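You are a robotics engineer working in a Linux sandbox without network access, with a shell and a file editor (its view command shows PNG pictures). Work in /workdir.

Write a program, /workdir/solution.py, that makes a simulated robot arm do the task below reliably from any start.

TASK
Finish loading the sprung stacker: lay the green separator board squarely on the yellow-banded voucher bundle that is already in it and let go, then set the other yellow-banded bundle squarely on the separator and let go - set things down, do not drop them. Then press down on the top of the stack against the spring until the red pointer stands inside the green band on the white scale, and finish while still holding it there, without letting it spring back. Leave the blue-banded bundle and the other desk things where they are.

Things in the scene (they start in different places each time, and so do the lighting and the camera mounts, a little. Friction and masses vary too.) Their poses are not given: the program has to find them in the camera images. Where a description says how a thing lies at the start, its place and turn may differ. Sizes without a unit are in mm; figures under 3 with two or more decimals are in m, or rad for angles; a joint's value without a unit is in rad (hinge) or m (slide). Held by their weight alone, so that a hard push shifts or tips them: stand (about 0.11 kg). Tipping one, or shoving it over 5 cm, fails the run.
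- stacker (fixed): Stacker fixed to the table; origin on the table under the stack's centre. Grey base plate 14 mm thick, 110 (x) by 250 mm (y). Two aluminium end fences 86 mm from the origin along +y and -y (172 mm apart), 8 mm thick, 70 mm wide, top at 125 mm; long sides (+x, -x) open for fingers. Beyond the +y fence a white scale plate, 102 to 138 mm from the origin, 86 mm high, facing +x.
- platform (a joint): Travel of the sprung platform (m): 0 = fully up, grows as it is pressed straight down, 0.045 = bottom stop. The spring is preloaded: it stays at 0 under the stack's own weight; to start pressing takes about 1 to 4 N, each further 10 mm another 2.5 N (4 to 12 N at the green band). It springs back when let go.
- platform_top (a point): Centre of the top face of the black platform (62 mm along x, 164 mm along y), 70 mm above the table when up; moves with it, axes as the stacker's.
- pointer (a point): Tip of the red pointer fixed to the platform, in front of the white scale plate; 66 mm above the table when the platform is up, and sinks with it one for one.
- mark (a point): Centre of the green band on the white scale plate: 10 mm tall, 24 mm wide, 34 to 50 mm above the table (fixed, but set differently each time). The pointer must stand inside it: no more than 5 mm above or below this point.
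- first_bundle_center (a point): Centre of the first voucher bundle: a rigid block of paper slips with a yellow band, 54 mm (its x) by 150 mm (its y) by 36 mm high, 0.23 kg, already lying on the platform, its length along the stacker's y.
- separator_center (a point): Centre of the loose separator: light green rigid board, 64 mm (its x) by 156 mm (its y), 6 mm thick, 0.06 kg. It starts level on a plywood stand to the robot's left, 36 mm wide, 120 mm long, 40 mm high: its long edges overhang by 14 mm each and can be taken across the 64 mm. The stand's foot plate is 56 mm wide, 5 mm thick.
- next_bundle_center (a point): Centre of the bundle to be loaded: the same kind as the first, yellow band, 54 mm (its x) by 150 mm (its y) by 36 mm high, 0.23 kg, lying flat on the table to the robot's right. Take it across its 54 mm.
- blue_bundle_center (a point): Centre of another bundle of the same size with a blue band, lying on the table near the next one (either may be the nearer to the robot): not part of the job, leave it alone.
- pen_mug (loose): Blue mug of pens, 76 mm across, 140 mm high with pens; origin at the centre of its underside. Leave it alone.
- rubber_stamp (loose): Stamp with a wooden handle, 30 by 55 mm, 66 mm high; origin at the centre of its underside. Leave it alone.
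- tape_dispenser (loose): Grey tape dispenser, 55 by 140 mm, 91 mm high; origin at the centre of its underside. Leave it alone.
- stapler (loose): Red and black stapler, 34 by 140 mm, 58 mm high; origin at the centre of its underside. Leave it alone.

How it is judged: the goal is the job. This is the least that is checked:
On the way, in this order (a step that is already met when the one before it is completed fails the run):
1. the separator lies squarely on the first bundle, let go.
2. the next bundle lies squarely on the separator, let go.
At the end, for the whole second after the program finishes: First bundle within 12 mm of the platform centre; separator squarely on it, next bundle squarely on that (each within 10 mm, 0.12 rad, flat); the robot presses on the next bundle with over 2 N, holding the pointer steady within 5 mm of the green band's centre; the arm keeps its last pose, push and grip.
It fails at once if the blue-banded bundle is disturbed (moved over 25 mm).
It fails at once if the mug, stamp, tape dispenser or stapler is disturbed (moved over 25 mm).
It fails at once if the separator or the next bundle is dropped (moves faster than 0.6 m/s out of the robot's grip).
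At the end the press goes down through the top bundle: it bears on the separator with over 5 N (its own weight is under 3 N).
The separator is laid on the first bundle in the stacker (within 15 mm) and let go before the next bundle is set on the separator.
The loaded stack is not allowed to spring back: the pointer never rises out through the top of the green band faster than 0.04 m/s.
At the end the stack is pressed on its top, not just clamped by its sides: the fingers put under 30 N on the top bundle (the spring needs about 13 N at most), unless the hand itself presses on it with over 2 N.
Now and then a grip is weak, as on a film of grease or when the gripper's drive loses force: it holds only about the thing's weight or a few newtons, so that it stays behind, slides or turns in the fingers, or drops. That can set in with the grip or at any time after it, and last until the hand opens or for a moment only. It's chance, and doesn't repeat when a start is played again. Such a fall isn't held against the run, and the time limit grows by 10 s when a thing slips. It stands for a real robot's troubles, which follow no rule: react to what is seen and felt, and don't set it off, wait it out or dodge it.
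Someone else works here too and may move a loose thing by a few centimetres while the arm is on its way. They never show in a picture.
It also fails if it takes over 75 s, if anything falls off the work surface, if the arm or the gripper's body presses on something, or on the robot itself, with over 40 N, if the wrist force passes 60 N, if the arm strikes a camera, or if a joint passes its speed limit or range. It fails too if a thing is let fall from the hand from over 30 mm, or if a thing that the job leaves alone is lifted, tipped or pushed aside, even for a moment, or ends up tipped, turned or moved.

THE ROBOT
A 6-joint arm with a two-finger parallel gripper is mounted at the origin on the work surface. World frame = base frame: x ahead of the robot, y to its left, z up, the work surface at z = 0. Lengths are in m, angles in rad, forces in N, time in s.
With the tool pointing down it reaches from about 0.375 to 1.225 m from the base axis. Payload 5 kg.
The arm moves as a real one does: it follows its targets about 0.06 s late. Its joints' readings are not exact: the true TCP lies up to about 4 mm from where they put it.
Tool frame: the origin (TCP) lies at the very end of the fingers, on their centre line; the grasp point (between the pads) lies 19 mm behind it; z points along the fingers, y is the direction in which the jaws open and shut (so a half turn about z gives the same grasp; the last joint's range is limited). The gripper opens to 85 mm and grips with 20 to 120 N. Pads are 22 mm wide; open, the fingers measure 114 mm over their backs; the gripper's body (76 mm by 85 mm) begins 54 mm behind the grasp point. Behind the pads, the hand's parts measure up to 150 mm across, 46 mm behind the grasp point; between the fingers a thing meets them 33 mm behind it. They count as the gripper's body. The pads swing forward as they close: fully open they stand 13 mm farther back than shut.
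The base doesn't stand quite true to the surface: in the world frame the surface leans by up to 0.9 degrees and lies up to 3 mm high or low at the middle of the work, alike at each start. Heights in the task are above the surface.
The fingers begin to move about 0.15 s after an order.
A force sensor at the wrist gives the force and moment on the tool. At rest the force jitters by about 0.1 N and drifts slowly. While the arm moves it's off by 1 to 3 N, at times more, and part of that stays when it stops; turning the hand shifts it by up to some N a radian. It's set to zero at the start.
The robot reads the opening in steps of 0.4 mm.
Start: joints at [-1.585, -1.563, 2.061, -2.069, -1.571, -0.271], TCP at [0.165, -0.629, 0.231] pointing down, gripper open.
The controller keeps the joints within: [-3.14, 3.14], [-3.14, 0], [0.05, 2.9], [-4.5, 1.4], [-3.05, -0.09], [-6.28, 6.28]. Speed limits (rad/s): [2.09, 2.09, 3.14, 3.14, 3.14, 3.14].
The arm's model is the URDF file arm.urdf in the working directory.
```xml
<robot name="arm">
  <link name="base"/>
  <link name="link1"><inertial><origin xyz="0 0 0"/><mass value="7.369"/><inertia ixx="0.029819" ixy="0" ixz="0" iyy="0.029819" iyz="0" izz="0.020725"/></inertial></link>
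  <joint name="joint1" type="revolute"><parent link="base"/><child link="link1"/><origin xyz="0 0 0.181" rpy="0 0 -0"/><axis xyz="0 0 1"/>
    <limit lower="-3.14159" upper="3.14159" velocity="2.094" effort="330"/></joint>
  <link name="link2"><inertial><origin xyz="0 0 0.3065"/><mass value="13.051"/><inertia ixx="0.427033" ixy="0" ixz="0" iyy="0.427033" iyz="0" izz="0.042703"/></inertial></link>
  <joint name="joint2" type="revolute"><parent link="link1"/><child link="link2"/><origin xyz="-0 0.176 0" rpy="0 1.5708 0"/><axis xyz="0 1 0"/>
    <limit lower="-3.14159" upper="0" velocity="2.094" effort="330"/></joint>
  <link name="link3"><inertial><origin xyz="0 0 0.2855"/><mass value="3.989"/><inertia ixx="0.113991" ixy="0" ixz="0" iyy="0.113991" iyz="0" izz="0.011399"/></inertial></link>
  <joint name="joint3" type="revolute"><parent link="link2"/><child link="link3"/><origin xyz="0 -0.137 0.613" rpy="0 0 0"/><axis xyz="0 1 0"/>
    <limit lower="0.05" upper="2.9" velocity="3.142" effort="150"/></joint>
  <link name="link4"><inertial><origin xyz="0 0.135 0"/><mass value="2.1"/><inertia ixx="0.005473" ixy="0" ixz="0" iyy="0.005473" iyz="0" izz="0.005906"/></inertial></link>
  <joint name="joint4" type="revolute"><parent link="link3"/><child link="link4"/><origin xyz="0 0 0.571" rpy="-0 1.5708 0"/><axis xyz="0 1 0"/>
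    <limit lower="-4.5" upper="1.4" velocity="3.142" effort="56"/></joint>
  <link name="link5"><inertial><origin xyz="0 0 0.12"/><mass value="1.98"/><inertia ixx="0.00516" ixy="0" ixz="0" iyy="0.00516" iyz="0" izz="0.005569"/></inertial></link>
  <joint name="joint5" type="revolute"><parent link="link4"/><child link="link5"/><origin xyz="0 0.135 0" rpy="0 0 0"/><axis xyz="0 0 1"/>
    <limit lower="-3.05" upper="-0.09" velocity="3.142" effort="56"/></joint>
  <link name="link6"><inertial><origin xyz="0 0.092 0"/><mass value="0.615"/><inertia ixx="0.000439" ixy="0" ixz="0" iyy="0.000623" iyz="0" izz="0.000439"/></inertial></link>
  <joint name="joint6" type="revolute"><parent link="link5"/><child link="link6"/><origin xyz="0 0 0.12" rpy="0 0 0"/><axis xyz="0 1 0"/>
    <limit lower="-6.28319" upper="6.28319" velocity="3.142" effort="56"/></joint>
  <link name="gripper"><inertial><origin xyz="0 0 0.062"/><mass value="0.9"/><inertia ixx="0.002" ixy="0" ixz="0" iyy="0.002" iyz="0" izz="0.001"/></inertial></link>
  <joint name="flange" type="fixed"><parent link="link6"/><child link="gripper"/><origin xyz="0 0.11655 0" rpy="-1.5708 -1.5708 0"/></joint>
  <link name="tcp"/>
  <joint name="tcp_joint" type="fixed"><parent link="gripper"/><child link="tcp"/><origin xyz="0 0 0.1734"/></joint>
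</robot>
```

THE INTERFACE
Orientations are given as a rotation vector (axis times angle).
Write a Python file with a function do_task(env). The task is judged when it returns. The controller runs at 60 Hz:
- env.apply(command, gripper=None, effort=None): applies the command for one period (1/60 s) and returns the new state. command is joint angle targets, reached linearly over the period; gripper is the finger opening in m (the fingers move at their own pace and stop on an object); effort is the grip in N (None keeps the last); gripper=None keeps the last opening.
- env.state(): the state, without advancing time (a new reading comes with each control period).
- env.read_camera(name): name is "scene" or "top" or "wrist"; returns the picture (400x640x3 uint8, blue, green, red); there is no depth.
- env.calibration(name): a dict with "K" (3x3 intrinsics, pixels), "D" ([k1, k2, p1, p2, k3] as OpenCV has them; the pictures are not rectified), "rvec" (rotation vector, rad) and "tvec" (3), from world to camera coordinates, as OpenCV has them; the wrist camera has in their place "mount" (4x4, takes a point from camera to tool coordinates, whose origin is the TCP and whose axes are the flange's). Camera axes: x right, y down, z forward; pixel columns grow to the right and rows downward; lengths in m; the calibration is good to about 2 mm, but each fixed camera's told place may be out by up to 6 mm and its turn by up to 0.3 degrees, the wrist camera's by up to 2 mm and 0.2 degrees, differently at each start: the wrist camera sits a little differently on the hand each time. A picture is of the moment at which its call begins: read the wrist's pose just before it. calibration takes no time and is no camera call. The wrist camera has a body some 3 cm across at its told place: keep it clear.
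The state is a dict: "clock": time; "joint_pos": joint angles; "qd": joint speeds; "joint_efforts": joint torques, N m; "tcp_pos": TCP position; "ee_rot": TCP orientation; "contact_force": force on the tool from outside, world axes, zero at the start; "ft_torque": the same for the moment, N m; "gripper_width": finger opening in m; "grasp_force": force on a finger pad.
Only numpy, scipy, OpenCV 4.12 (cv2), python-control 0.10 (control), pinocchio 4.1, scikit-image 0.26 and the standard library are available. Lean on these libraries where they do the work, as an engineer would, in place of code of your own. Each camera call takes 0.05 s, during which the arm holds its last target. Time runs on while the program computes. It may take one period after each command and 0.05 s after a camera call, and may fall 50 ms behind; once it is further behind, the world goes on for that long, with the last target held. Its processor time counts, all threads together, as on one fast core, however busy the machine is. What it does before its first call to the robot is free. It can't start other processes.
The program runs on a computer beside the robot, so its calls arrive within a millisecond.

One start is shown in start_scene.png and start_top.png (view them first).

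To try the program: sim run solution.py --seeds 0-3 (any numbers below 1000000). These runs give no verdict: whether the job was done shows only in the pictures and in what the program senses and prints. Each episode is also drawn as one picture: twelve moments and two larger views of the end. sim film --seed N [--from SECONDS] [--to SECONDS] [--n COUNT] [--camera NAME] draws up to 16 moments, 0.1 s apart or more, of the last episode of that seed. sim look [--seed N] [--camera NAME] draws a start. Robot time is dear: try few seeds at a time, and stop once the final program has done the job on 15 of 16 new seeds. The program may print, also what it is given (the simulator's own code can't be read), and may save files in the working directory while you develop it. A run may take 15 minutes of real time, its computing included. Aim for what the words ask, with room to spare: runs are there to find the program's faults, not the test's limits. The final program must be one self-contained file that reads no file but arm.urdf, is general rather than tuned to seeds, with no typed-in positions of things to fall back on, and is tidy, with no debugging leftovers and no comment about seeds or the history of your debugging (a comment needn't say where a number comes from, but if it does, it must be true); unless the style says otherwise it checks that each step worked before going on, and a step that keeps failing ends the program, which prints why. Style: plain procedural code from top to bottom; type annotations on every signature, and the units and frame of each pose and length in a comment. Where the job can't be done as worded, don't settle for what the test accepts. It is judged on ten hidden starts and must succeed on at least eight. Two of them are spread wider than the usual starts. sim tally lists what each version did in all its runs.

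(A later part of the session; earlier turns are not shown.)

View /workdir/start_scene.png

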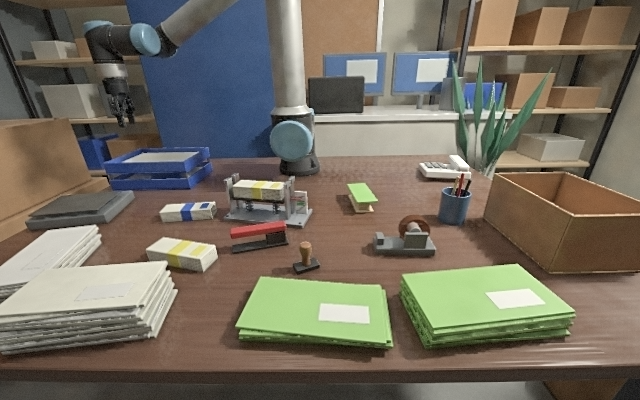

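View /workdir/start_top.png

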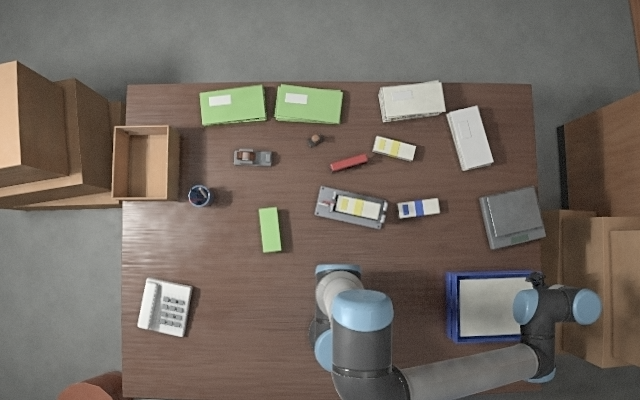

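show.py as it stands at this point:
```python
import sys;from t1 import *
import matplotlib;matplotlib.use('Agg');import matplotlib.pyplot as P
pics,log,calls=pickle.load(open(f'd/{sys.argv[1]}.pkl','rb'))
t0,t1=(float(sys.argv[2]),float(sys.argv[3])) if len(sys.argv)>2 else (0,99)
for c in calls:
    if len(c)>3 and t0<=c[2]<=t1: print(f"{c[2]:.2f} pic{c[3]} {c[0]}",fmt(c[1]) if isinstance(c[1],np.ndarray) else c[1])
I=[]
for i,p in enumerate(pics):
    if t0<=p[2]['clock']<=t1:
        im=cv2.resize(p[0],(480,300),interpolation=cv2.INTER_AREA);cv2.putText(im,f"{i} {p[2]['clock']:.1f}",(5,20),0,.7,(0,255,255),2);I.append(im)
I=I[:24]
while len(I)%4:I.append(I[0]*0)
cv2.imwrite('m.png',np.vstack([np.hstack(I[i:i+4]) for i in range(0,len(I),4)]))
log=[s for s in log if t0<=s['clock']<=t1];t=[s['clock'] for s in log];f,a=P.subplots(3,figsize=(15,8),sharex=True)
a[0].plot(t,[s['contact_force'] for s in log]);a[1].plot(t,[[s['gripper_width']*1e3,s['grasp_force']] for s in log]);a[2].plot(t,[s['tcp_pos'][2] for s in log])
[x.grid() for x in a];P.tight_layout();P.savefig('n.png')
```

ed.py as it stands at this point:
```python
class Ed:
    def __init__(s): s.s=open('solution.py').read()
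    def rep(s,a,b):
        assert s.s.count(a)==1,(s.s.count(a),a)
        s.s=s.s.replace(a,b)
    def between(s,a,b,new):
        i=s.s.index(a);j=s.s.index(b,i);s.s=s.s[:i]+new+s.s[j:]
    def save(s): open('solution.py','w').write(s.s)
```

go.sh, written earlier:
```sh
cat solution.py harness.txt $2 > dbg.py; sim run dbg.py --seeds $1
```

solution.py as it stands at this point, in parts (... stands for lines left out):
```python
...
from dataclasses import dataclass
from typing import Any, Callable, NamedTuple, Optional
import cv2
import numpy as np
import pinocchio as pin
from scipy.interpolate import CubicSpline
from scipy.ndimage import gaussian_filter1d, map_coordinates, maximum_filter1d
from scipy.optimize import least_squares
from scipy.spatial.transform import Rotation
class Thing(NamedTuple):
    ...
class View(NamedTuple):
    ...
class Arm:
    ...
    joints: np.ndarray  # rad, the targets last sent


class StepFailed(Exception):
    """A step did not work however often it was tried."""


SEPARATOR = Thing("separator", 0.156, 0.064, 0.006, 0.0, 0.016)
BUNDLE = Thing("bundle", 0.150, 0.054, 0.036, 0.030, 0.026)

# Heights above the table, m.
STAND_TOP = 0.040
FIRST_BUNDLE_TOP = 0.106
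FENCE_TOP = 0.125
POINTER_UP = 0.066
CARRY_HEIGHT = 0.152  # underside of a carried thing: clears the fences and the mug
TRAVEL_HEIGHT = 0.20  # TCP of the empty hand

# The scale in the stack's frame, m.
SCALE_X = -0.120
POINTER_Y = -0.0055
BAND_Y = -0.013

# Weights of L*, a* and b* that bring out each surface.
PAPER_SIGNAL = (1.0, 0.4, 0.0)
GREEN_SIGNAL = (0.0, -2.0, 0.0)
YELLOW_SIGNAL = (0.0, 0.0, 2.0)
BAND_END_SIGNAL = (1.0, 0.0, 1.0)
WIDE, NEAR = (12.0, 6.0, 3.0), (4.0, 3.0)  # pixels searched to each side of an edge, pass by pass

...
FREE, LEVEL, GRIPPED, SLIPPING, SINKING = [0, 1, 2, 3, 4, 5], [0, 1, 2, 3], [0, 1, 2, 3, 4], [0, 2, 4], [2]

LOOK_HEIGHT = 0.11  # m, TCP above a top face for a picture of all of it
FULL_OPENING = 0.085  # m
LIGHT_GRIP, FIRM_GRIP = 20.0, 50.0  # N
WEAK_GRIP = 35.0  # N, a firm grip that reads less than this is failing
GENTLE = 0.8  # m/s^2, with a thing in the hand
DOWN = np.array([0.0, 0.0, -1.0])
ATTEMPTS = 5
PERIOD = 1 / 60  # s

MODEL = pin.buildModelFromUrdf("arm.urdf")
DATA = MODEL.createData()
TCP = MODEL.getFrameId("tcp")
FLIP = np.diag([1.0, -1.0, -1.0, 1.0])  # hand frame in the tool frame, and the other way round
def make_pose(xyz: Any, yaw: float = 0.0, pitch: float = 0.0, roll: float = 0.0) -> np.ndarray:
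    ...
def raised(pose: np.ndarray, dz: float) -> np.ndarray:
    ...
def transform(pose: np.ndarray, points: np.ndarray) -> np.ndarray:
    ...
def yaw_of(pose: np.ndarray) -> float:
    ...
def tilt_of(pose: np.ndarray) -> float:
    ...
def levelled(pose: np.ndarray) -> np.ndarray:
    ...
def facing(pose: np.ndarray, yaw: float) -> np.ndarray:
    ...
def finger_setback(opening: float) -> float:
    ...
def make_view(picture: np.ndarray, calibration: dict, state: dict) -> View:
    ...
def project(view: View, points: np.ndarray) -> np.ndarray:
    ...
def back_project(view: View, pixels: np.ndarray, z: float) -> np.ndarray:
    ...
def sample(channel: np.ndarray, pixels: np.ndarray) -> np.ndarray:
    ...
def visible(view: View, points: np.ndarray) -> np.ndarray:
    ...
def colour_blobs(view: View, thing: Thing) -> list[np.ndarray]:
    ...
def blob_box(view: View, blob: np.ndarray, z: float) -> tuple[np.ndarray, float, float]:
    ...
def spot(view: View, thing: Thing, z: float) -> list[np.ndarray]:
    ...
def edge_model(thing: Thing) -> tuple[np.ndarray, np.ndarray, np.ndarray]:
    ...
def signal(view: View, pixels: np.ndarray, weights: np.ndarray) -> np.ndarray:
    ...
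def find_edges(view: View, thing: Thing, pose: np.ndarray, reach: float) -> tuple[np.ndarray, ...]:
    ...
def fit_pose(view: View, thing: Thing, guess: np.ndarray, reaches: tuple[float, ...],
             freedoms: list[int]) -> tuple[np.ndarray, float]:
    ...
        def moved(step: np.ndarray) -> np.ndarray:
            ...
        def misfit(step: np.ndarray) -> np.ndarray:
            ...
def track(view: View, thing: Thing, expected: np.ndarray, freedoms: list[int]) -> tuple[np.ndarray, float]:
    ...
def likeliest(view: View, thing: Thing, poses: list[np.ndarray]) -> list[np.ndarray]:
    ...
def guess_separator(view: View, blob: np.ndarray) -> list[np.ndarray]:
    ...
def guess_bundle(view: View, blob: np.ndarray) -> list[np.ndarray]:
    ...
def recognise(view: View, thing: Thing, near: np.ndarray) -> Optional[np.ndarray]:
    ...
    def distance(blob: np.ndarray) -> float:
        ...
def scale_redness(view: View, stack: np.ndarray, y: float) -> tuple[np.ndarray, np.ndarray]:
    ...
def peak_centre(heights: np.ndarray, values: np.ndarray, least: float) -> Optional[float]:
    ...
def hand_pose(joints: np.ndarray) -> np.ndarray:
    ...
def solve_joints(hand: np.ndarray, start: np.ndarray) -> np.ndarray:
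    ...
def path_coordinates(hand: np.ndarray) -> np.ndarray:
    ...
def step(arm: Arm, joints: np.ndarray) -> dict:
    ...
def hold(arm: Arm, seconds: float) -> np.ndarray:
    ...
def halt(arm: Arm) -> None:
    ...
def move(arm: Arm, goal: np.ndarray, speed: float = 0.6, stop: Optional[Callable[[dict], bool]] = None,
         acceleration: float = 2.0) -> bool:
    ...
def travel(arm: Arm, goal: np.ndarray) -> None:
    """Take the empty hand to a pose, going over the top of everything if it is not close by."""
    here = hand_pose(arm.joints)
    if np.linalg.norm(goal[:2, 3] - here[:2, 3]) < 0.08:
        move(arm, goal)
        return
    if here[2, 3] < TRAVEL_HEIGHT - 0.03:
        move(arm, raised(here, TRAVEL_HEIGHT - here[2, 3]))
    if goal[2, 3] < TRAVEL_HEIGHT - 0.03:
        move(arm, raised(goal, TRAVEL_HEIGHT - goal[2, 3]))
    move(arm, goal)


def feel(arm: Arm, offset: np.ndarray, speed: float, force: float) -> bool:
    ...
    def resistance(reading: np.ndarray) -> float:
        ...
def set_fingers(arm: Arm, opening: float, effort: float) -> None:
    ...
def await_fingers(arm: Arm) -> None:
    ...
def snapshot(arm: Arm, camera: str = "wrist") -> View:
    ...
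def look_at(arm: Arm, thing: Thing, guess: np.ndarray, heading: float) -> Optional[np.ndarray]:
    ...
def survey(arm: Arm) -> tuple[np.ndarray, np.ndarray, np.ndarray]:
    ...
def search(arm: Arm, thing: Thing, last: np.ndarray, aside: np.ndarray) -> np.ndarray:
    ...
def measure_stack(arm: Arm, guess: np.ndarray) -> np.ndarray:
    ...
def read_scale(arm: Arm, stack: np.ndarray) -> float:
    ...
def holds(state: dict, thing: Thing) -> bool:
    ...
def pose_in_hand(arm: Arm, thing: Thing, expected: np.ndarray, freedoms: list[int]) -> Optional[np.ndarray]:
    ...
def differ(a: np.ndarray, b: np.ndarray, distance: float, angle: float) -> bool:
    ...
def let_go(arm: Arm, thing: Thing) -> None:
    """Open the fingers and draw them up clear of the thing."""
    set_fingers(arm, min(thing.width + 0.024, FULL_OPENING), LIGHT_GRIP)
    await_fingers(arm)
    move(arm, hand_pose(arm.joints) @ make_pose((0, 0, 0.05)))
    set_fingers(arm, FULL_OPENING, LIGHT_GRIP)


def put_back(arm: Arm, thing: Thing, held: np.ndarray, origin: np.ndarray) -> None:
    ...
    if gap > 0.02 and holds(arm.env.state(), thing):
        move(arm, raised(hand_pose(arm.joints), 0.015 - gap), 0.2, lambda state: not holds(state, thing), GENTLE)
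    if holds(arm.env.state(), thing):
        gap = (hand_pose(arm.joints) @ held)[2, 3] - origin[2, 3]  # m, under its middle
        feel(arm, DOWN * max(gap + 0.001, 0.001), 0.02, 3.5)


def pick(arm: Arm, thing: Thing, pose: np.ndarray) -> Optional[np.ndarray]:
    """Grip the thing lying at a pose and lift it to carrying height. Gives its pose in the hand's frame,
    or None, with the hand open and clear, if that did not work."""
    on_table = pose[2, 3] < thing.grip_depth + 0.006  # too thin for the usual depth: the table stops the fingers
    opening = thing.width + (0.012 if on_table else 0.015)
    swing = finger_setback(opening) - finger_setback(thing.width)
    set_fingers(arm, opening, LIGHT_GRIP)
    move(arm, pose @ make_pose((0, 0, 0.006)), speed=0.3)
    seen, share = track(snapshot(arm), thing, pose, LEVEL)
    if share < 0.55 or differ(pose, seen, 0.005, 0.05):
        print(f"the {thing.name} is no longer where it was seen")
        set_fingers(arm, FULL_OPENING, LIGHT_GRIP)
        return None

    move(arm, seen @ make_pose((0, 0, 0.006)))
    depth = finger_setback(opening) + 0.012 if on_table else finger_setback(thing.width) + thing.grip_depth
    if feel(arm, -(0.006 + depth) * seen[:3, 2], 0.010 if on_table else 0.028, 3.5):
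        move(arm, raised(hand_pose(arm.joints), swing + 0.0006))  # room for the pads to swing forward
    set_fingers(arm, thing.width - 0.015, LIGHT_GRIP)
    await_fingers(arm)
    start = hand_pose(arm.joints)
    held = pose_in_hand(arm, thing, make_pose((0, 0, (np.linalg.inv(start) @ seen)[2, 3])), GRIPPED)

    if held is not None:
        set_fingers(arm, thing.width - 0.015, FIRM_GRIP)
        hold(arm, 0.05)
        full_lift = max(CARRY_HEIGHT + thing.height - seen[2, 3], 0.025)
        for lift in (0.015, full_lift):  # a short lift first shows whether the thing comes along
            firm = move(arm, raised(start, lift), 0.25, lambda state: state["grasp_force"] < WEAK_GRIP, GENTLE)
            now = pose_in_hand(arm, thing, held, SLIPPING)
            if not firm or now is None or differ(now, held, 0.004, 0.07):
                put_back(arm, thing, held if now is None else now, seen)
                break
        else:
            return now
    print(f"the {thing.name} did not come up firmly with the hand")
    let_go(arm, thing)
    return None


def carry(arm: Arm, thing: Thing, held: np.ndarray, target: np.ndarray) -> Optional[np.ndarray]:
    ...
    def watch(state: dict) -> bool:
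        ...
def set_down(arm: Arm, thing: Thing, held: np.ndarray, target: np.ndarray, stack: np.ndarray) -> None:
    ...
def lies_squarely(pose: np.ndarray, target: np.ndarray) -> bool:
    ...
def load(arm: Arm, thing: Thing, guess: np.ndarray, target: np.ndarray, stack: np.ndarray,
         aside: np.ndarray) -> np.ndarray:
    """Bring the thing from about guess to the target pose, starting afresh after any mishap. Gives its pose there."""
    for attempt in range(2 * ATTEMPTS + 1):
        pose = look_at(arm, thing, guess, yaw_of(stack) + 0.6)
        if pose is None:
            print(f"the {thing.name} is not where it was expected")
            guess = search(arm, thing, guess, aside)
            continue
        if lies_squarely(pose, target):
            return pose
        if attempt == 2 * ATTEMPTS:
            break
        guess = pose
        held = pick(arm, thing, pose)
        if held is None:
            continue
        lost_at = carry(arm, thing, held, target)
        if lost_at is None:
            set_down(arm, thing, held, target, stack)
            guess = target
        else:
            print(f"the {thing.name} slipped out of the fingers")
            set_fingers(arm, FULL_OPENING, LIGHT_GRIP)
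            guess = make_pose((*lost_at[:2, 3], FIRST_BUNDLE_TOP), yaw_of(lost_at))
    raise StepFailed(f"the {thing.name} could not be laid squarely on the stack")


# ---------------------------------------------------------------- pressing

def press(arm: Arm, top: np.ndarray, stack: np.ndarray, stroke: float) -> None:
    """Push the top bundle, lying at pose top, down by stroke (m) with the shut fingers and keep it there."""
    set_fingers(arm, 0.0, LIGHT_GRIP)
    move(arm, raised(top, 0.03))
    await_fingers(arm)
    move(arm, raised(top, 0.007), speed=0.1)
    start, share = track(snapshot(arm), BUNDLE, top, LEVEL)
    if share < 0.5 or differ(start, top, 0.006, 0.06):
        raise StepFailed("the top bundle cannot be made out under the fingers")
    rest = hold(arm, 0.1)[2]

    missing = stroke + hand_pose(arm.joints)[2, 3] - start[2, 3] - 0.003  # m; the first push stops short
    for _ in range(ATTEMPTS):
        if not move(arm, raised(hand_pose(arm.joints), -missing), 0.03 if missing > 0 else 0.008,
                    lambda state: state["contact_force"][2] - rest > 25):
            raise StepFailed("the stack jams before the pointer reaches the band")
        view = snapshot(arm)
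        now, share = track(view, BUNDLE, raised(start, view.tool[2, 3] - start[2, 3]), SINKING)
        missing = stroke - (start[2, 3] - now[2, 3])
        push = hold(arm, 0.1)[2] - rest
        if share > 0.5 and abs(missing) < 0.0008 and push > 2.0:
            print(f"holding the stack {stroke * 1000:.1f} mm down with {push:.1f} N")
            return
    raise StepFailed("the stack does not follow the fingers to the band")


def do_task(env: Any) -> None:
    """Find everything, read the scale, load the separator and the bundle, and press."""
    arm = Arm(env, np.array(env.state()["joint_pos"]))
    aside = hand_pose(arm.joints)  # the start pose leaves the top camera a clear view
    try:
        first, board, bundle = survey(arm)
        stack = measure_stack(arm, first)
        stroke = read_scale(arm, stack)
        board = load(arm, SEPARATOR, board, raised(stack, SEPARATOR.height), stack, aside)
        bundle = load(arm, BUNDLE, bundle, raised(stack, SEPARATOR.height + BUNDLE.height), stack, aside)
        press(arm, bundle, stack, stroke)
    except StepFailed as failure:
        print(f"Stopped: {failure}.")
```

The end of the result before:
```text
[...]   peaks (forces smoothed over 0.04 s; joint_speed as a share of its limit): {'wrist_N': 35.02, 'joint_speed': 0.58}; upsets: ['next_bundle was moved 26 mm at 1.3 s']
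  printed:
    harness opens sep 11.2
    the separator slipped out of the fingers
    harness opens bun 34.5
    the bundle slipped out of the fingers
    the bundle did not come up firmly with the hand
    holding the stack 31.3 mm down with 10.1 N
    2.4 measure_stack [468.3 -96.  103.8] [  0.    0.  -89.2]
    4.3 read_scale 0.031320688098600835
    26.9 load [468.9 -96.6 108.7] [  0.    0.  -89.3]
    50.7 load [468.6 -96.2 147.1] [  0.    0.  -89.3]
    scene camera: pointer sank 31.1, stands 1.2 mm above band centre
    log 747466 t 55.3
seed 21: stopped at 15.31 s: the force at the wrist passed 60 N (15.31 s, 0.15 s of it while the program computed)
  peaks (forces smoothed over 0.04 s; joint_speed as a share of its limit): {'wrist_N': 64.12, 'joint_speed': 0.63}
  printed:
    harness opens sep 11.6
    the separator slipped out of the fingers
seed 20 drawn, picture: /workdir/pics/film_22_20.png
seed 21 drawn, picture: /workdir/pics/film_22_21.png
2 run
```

```bash
cd /workdir; python3 show.py 747466 10.5 51; sim film --seed 21 --from 11.5 --to 15.3 --n 12 --camera wrist;  sim film --seed 21 --from 11.5 --to 15.3 --n 6 --camera scene
```

View /workdir/m.png

View /workdir/n.png

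View /workdir/pics/film_22_21.png

```text
10.72 pic8 pose_in_hand [-0.   0.8 20.9] rpy [ 0. -0.  0.]
10.72 pic8 pick [-0.   0.8 20.9] rpy [ 0. -0.  0.]
12.17 pic8 carry [472.6   6.6 157.6] rpy [  0.   -0.  -54.8]
14.15 pic10 look_at [485.2  79.   16.5] rpy [ -2.7  -6.4 -47.9]
19.37 pic11 feel True
20.12 pic12 pose_in_hand [ 2.5  0.4 12. ] rpy [-0.   0.3  0.7]
20.72 pic13 pose_in_hand [ 2.5  0.4 11.5] rpy [-0.   0.3  0.7]
21.88 pic14 pose_in_hand [ 2.5  0.4 11. ] rpy [-0.   0.3  0.7]
21.88 pic14 pick [ 2.5  0.4 11. ] rpy [-0.   0.3  0.7]
23.00 pic14 carry None
23.20 pic15 pose_in_hand [ 2.5  0.4 11. ] rpy [-0.   0.1  0.7]
25.23 pic15 feel True
25.43 pic16 pose_in_hand [ 2.6  0.4 11.2] rpy [-0.  -0.2  0.7]
26.25 pic16 set_down None
26.92 pic17 look_at [468.9 -96.6 108.7] rpy [  0.    0.  -89.3]
26.92 pic17 load [468.9 -96.6 108.7] rpy [  0.    0.  -89.3]
28.93 pic19 look_at [ 496.1 -323.4   36.4] rpy [  0.    0.  -97.6]
31.55 pic20 feel False
32.10 pic21 pose_in_hand [-0.1  0.7 29.3] rpy [-0.  -0.5  0. ]
32.70 pic22 pose_in_hand [-0.1  0.7 29.1] rpy [-0.  -0.5  0. ]
33.93 pic23 pose_in_hand [-0.1  0.7 29.1] rpy [-0.  -0.4  0. ]
33.93 pic23 pick [-0.1  0.7 29.1] rpy [-0.  -0.4  0. ]
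35.22 pic23 carry [ 474.  -111.8  187.9] rpy [  0.   -0.  -89.8]
36.50 pic25 look_at [ 480.5 -136.1  154.8] rpy [   0.     0.  -108.1]
39.12 pic26 feel False
39.77 pic27 pose_in_hand [-0.1  0.7 32.1] rpy [ 0.  -6.9 -0.1]
40.08 pic28 pose_in_hand [-0.1  0.7 32.2] rpy [ 0.  -6.9 -0.1]
40.48 pic28 feel False
41.29 pic28 pick None
42.02 pic29 look_at [ 480.3 -135.9  155.7] rpy [   0.     0.  -108.3]
44.64 pic30 feel False
45.19 pic31 pose_in_hand [ 0.1  0.6 31.6] rpy [ 0.  -5.6 -0.4]
45.79 pic32 pose_in_hand [ 0.1  0.6 31.3] rpy [ 0.  -5.5 -0.4]
46.38 pic33 pose_in_hand [ 0.1  0.6 31.2] rpy [ 0.  -5.5 -0.4]
46.38 pic33 pick [ 0.1  0.6 31.2] rpy [ 0.  -5.5 -0.4]
46.94 pic33 carry None
47.14 pic34 pose_in_hand [ 0.1  0.6 31.3] rpy [ 0.  -5.3 -0.4]
48.84 pic34 feel True
49.04 pic35 pose_in_hand [ 0.1  0.6 31.3] rpy [ 0.  -5.1 -0.4]
49.86 pic35 set_down None
50.66 pic36 look_at [468.6 -96.2 147.1] rpy [  0.    0.  -89.3]
50.66 pic36 load [468.6 -96.2 147.1] rpy [  0.    0.  -89.3]
picture: /workdir/pics/part_0_21.png
picture: /workdir/pics/part_1_21.png
```

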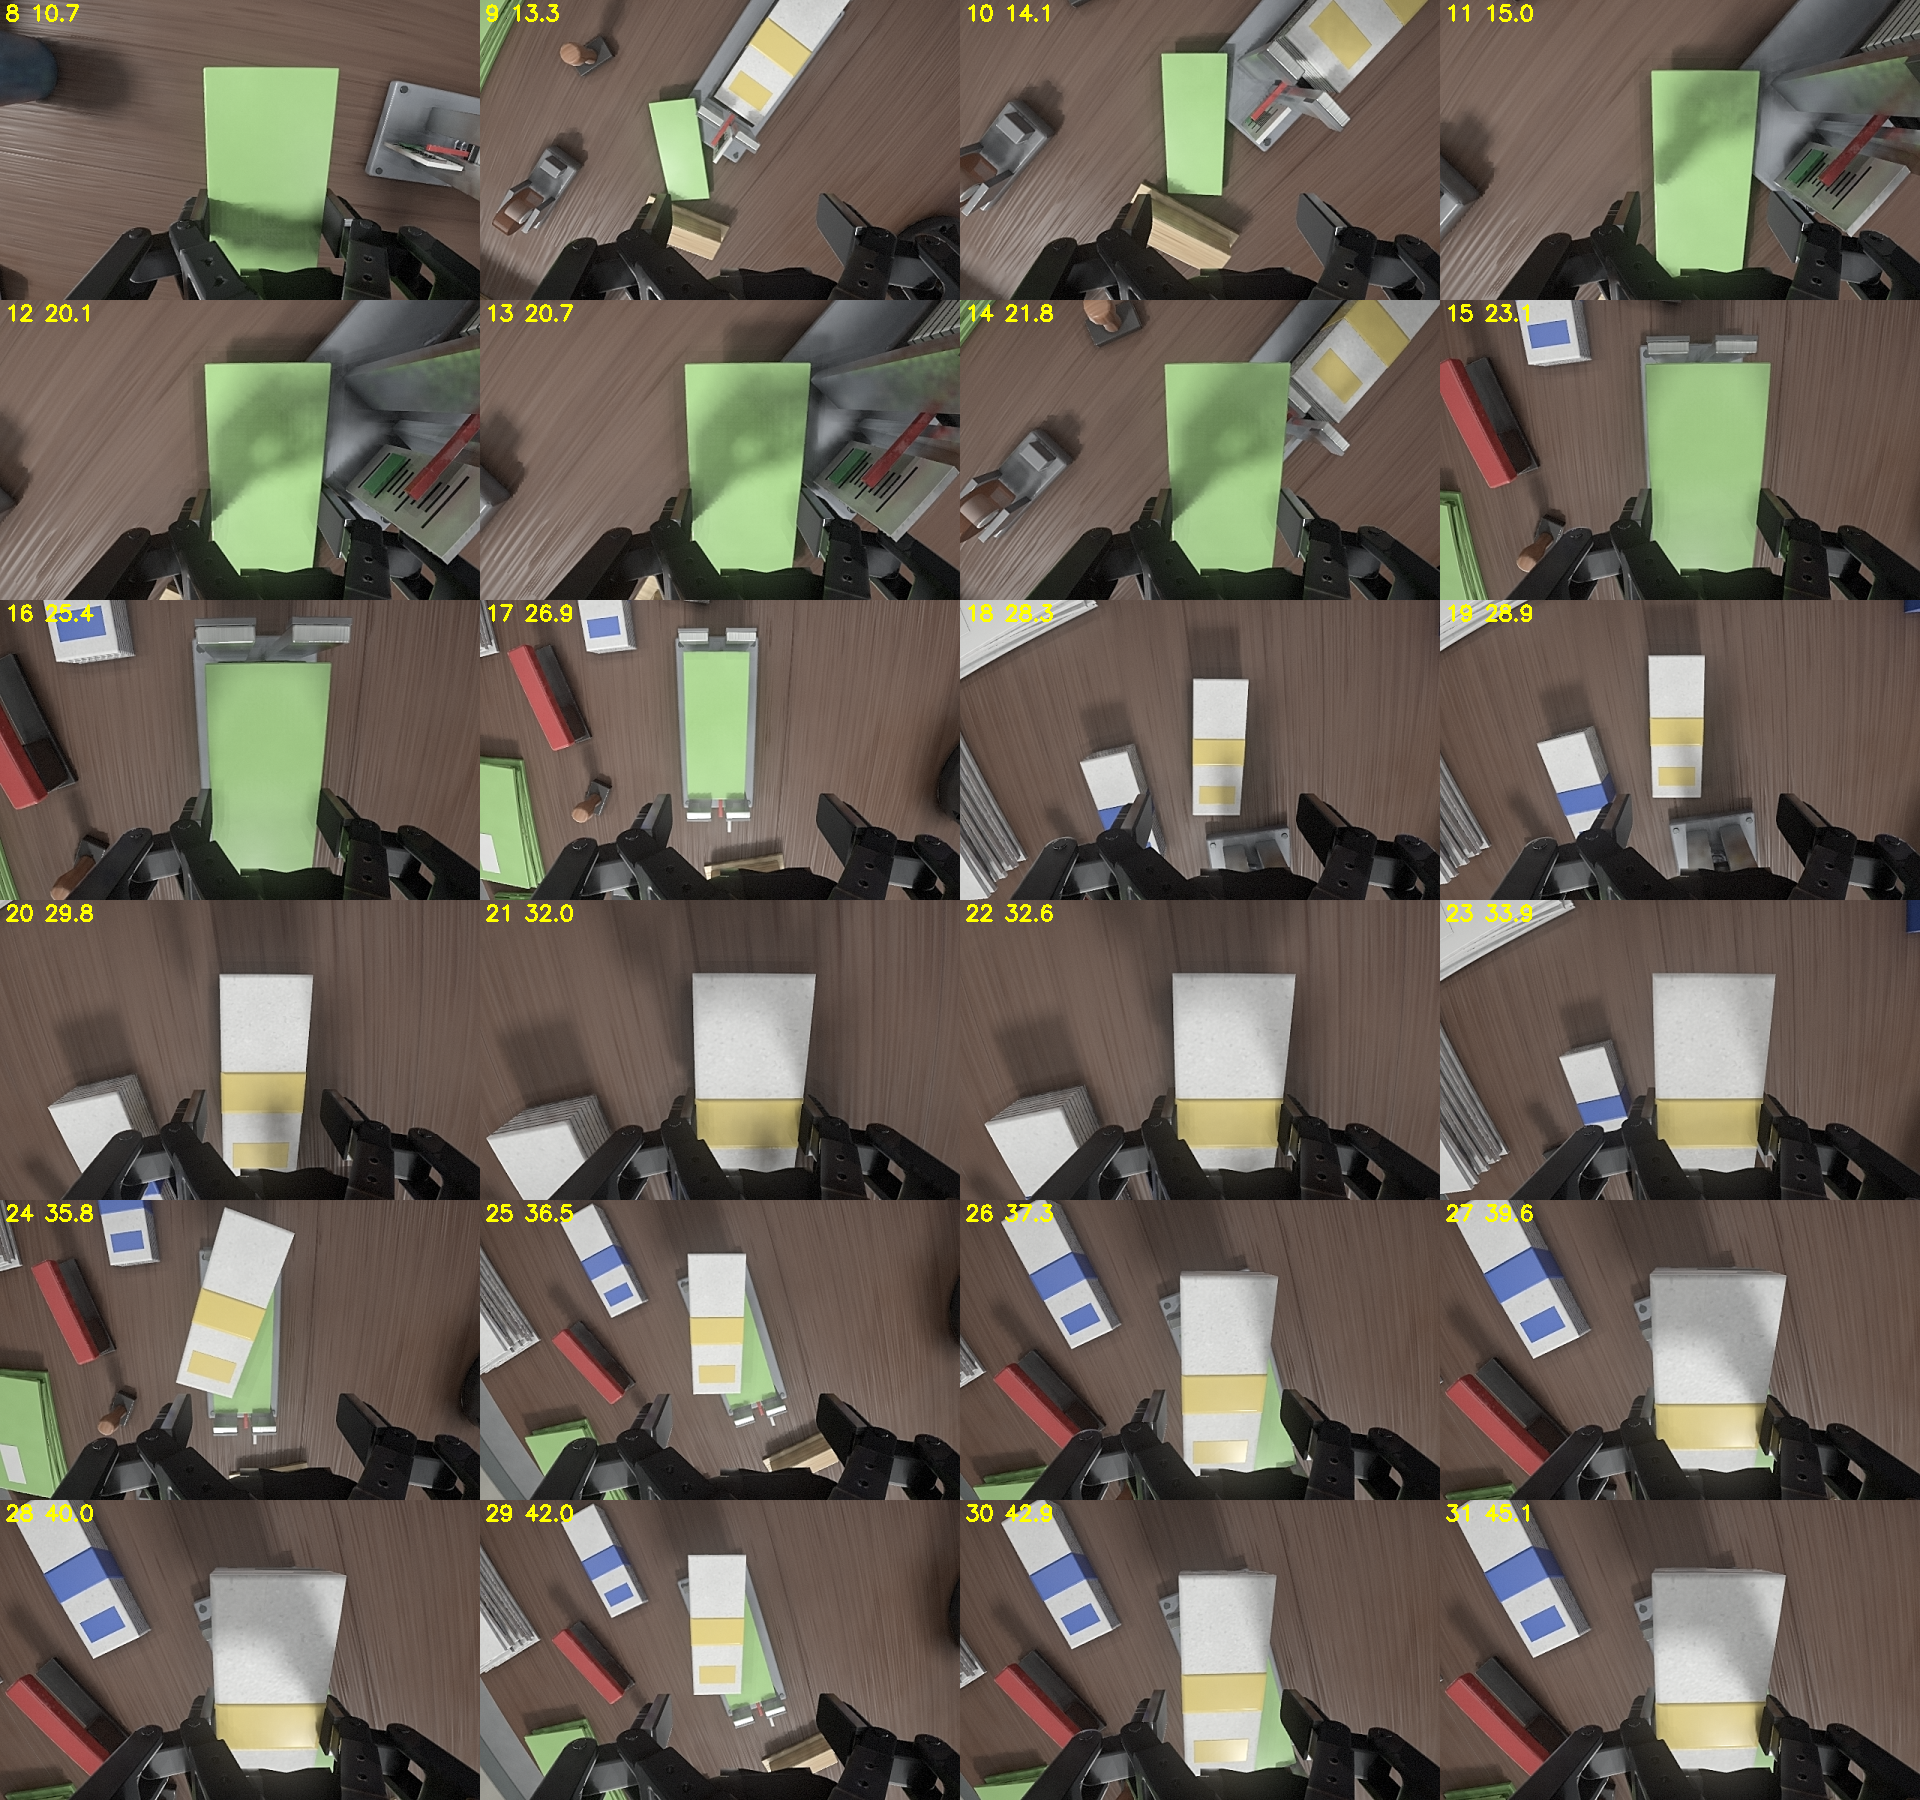

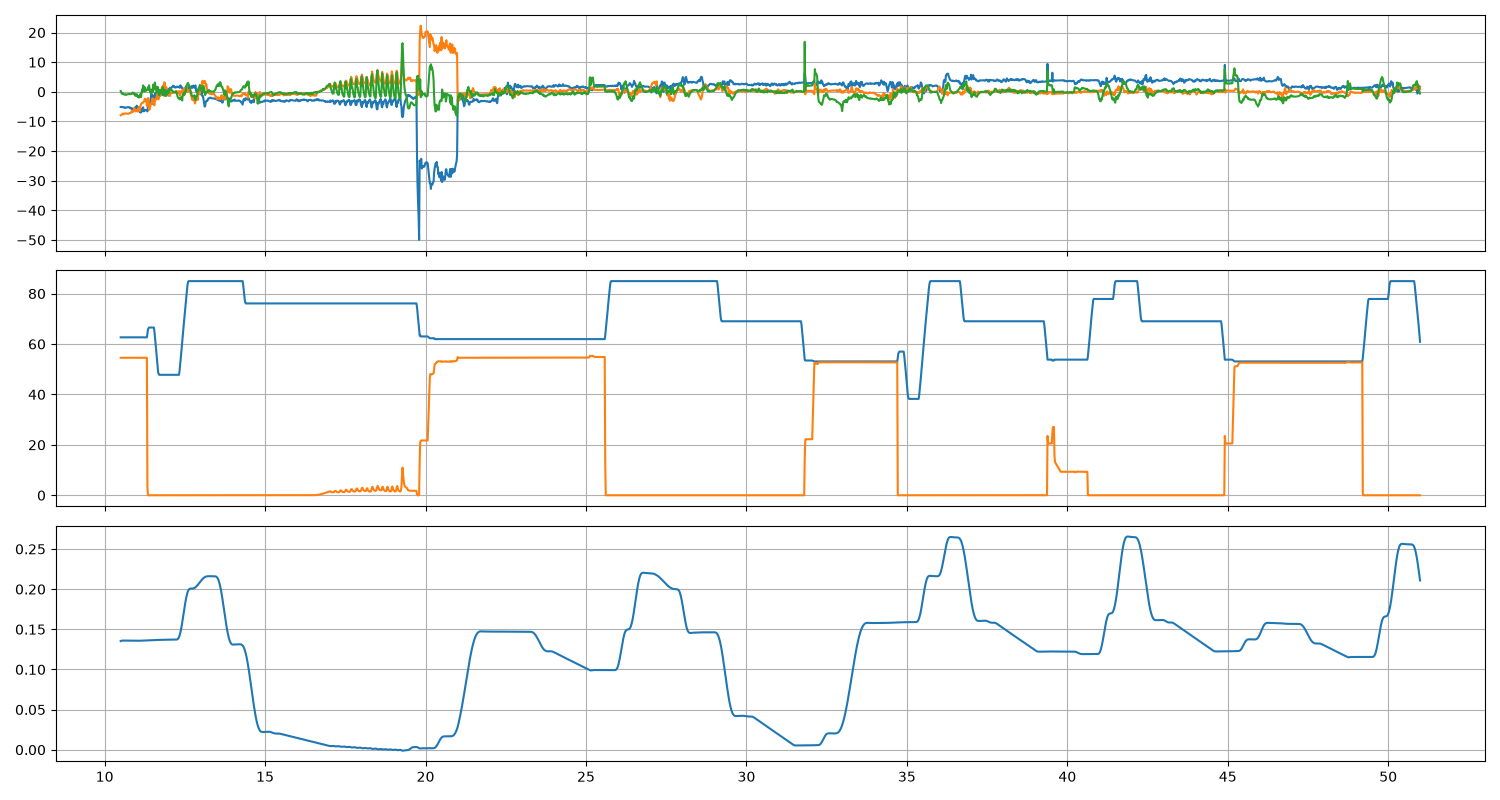

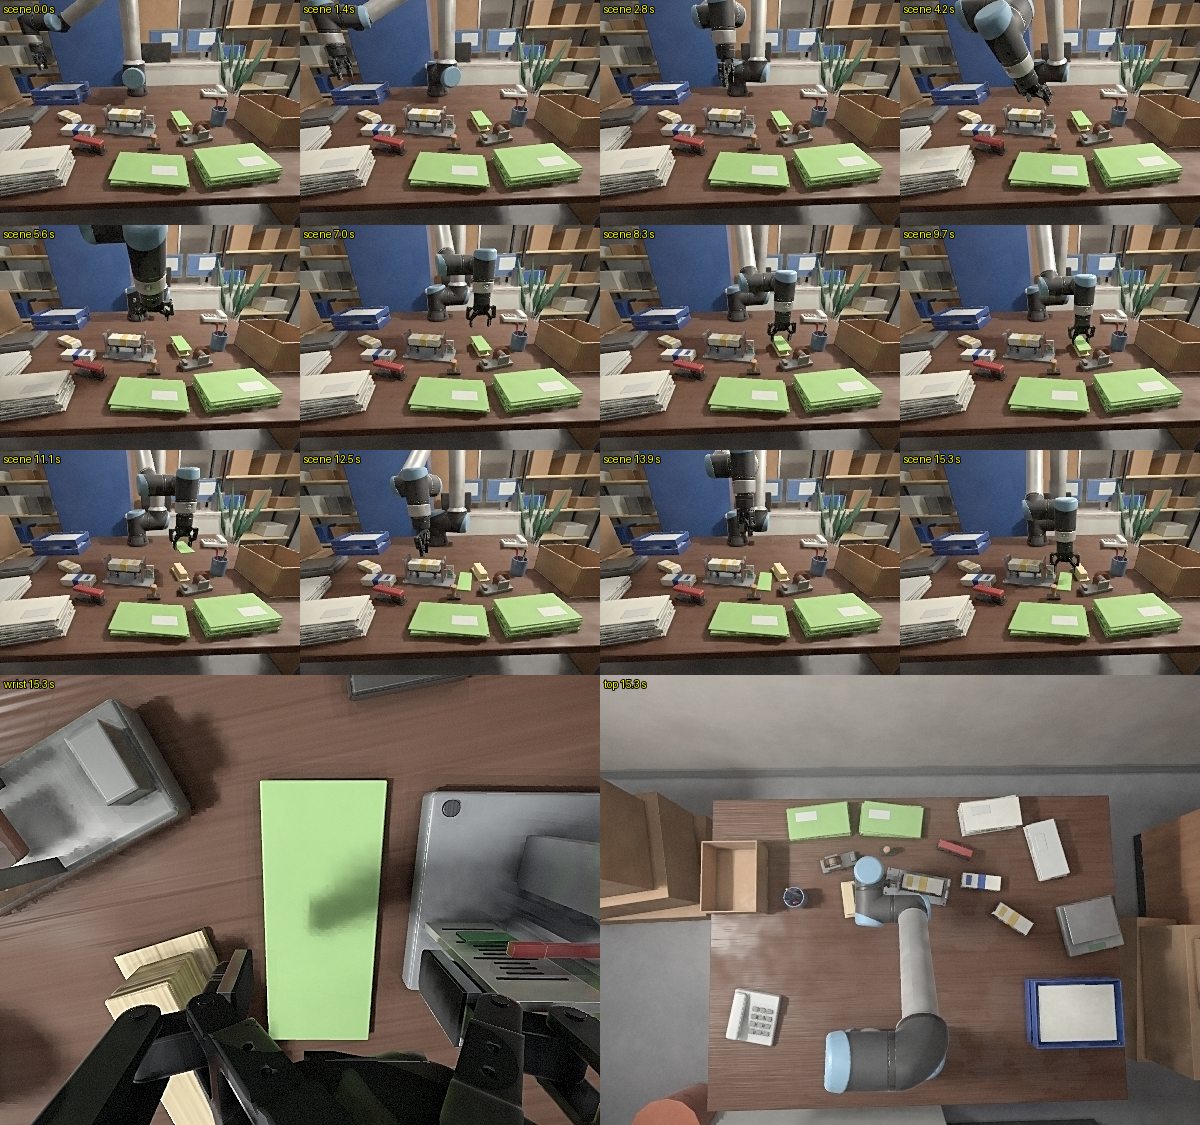

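```bash
cd /workdir; python3 - <<'E'
from ed import *
e=Ed()
e.rep("0.006, 0.0, 0.016)","0.006, 0.0, 0.014)")
e.rep("# Weights of L*",'''# Boxes as (low corner, high corner), m: the stacker in the stack's frame, and the half-open hand in its own.
STACKER_BOXES = np.array([[(-0.145, -0.055, -0.106), (0.110, 0.055, -0.092)],    # base plate
                          [(-0.094, -0.035, -0.106), (0.094, 0.035, 0.019)],     # fences and stack
                          [(-0.138, -0.018, -0.106), (-0.094, 0.000, -0.020)]])  # scale and pointer
HAND_BOXES = np.array([[(-0.011, -0.053, 0.008), (0.011, 0.053, 0.040)],         # fingers
                       [(-0.020, -0.075, 0.040), (0.020, 0.075, 0.090)],         # their links
                       [(-0.038, -0.043, 0.073), (0.038, 0.043, 0.150)],         # body
                       [(0.038, -0.005, 0.120), (0.095, 0.040, 0.160)]])         # camera

# Weights of L*''')
e.between("def pick(arm","    move(arm, seen @ make_pose((0, 0, 0.006)))",'''def roomiest_grip(thing: Thing, pose: np.ndarray, stack: np.ndarray) -> tuple[np.ndarray, float]:
    """For a thing that fell, maybe beside the stacker: its pose or the half-turned twin, and how far along that
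    pose's x to grip it (m), as near its middle as lets the hand clear the stacker."""
    hand = np.vstack([np.stack(np.meshgrid(*np.linspace(low, high, 12).T), -1).reshape(-1, 3) for low, high in HAND_BOXES])

    def room(option: tuple[np.ndarray, float]) -> float:
        grip = option[0] @ make_pose((option[1], 0, -thing.grip_depth))
        points = transform(np.linalg.inv(stack) @ grip, hand)[:, None]  # stack frame, m
        outside = np.maximum(STACKER_BOXES[:, 0] - points, points - STACKER_BOXES[:, 1]).max(axis=2)
        return min(float(outside.min()), 0.004)

    options = [(pose @ make_pose((0, 0, 0), turn), along) for along in (0.0, 0.02, 0.038) for turn in (0.0, np.pi)]
    return options[0] if pose[2, 3] > stack[2, 3] else max(options, key=room)


def pick(arm: Arm, thing: Thing, pose: np.ndarray, along: float, wary: bool) -> Optional[np.ndarray]:
    """Grip the thing lying at a pose, along (m) from its middle, and lift it to carrying height; if wary, feel all
    the way down to it. Gives its pose in the hand's frame, or None, with the hand open, if that did not work."""
    on_table = pose[2, 3] < thing.grip_depth + 0.008  # too thin for the usual depth: the table stops the fingers
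    opening = thing.width + (0.012 if on_table else 0.015)
    swing = finger_setback(opening) - finger_setback(thing.width)
    poised = make_pose((along, 0, 0.006))  # the hand just above the thing, in the thing's frame
    set_fingers(arm, opening, LIGHT_GRIP)
    if wary:
        height = max(0.03, FENCE_TOP - pose[2, 3])
        move(arm, raised(pose @ poised, height))
        if feel(arm, DOWN * height, 0.03, 4.0):
            print(f"the way down to the {thing.name} is blocked")
            move(arm, raised(pose @ poised, height), speed=0.2)
            set_fingers(arm, FULL_OPENING, LIGHT_GRIP)
            return None
    else:
        move(arm, pose @ poised, speed=0.3)
    seen, share = track(snapshot(arm), thing, pose, LEVEL)
    if share < 0.5 or differ(pose, seen, 0.005, 0.05):
        print(f"the {thing.name} is no longer where it was seen")
        move(arm, raised(hand_pose(arm.joints), LOOK_HEIGHT))
        set_fingers(arm, FULL_OPENING, LIGHT_GRIP)
        return None

''')
e.rep("    move(arm, seen @ make_pose((0, 0, 0.006)))","    move(arm, seen @ poised)")
e.rep("make_pose((0, 0, (np.linalg.inv(start) @ seen)[2, 3]))","make_pose((-along, 0, (np.linalg.inv(start) @ seen)[2, 3]))")
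e.rep('''    move(arm, hand_pose(arm.joints) @ make_pose((0, 0, 0.05)))
''','''    here = hand_pose(arm.joints)
    move(arm, raised(here, max(0.05, FENCE_TOP - here[2, 3])))
''')
e.between("    for attempt in range(2 * ATTEMPTS","        if held is None:\n            continue",'''    fell = False
    for tries_left in range(2 * ATTEMPTS, -1, -1):
        pose = look_at(arm, thing, guess, yaw_of(stack) + 0.6)
        if pose is not None and lies_squarely(pose, target):
            return pose
        if tries_left == 0:
            break
        if pose is None:
            print(f"the {thing.name} is not where it was expected")
            guess = search(arm, thing, guess, aside)
            continue
        guess, along = roomiest_grip(thing, pose, stack) if fell else (pose, 0.0)
        held = pick(arm, thing, guess, along, wary=fell)
''')
e.rep('''            set_fingers(arm, FULL_OPENING, LIGHT_GRIP)
            guess = make_pose''','''            set_fingers(arm, FULL_OPENING, LIGHT_GRIP)
            fell = True
            guess = make_pose''')
e.rep("ATTEMPTS = 5","ATTEMPTS = 4")
e.between("def press(","def do_task",'''def press(arm: Arm, top: np.ndarray, stroke: float) -> None:
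    """Push the top bundle, lying at pose top, down by stroke (m) with the shut fingers and keep it there.
    The wrist camera measures the bundle before and during the push, so errors of its mounting cancel."""
    set_fingers(arm, 0.0, LIGHT_GRIP)
    move(arm, raised(top, 0.03))
    await_fingers(arm)
    move(arm, raised(top, 0.007), speed=0.1)
    seen, share = track(snapshot(arm), BUNDLE, top, LEVEL)
    if share > 0.5 and not differ(seen, top, 0.003, 0.03):
        top = seen
    rest = hold(arm, 0.1)[2]

    missing = stroke + hand_pose(arm.joints)[2, 3] - top[2, 3] - 0.003  # m; the first push stops short
    for _ in range(ATTEMPTS):
        if not move(arm, raised(hand_pose(arm.joints), -missing), 0.03 if missing > 0 else 0.008,
                    lambda state: state["contact_force"][2] - rest > 25):
            raise StepFailed("the stack jams before the pointer reaches the band")
        view = snapshot(arm)
        under_fingers = raised(top, view.tool[2, 3] - top[2, 3])
        seen, share = track(view, BUNDLE, under_fingers, SINKING)
        measured = share > 0.5 and not differ(seen, under_fingers, 0.004, 0.01)
        missing = stroke - (top[2, 3] - (seen if measured else under_fingers)[2, 3])
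        push = hold(arm, 0.1)[2] - rest
        if measured and abs(missing) < 0.0008 and push > 2.0:
            print(f"holding the stack {stroke * 1000:.1f} mm down with {push:.1f} N")
            return
    raise StepFailed("the stack is not seen and felt to have followed the fingers to the band")


''')
e.rep("press(arm, bundle, stack, stroke)","press(arm, bundle, stroke)")
e.rep("        board = load(arm, SEPARATOR","        load(arm, SEPARATOR")
e.save()
E
(cat hook.txt; echo "_DELAY={'sep':0.45,'bun':0.4}") > h1.txt; sh go.sh 20-23 h1.txt | grep -v drawn
```

```text
seed 20: ran (62.45 s, 0.58 s of it while the program computed)
  peaks (forces smoothed over 0.04 s; joint_speed as a share of its limit): {'wrist_N': 18.48, 'joint_speed': 0.65}; upsets: ['next_bundle was moved 26 mm at 1.3 s']
  printed:
    harness opens sep 11.2
    the separator slipped out of the fingers
    harness opens bun 40.9
    the bundle slipped out of the fingers
    holding the stack 31.3 mm down with 9.9 N
    2.5 measure_stack [468.3 -96.  103.8] [  0.    0.  -89.2]
    4.4 read_scale 0.03132876502825821
    33.5 load [468.6 -96.1 108.7] [  0.   0. -89.]
    56.3 load [468.5 -95.9 147. ] [  0.    0.  -89.2]
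    scene camera: pointer sank 31.1, stands 1.6 mm above band centre
    log 747466 t 60.9
seed 21: ran (71.54 s, 0.71 s of it while the program computed)
  peaks (forces smoothed over 0.04 s; joint_speed as a share of its limit): {'wrist_N': 39.88, 'joint_speed': 0.63}
  printed:
    harness opens sep 11.6
    the separator slipped out of the fingers
    harness opens bun 37.3
    the bundle slipped out of the fingers
    the bundle did not come up firmly with the hand
    the bundle did not come up firmly with the hand
    the bundle did not come up firmly with the hand
    the bundle did not come up firmly with the hand
    Stopped: harness time cap.
    2.9 measure_stack [583.5 -22.6 104.6] [   0.     0.  -100.7]
    4.9 read_scale 0.026930385759360437
    30.1 load [583.7 -23.6 109.2] [   0.     0.  -100.5]
    no scene check TypeError("unsupported operand type(s) for -: 'NoneType' and 'NoneType'")
    log 053303 t 70.0
seed 22: stopped at 16.20 s: the force at the wrist passed 60 N (16.2 s, 0.32 s of it while the program computed)
  peaks (forces smoothed over 0.04 s; joint_speed as a share of its limit): {'wrist_N': 79.2, 'joint_speed': 0.6}
  printed:
    harness opens sep 11.9
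    the separator slipped out of the fingers
seed 23: ran (62.08 s, 0.57 s of it while the program computed)
  peaks (forces smoothed over 0.04 s; joint_speed as a share of its limit): {'wrist_N': 10.43, 'joint_speed': 0.6}; upsets: ['next_bundle was moved 27 mm at 1.3 s']
  printed:
    harness opens sep 12.0
    the separator slipped out of the fingers
    harness opens bun 38.3
    the bundle slipped out of the fingers
    holding the stack 30.5 mm down with 9.5 N
    3.2 measure_stack [527.4 141.1 104.3] [   0.     0.  -100.8]
    5.2 read_scale 0.03050880100596419
    30.2 load [528.1 140.6 110.6] [   0.     0.  -100.7]
    55.9 load [527.3 140.9 147.1] [   0.     0.  -100.8]
    scene camera: pointer sank 31.1, stands 0.0 mm above band centre
    log 926623 t 60.6
4 run
```

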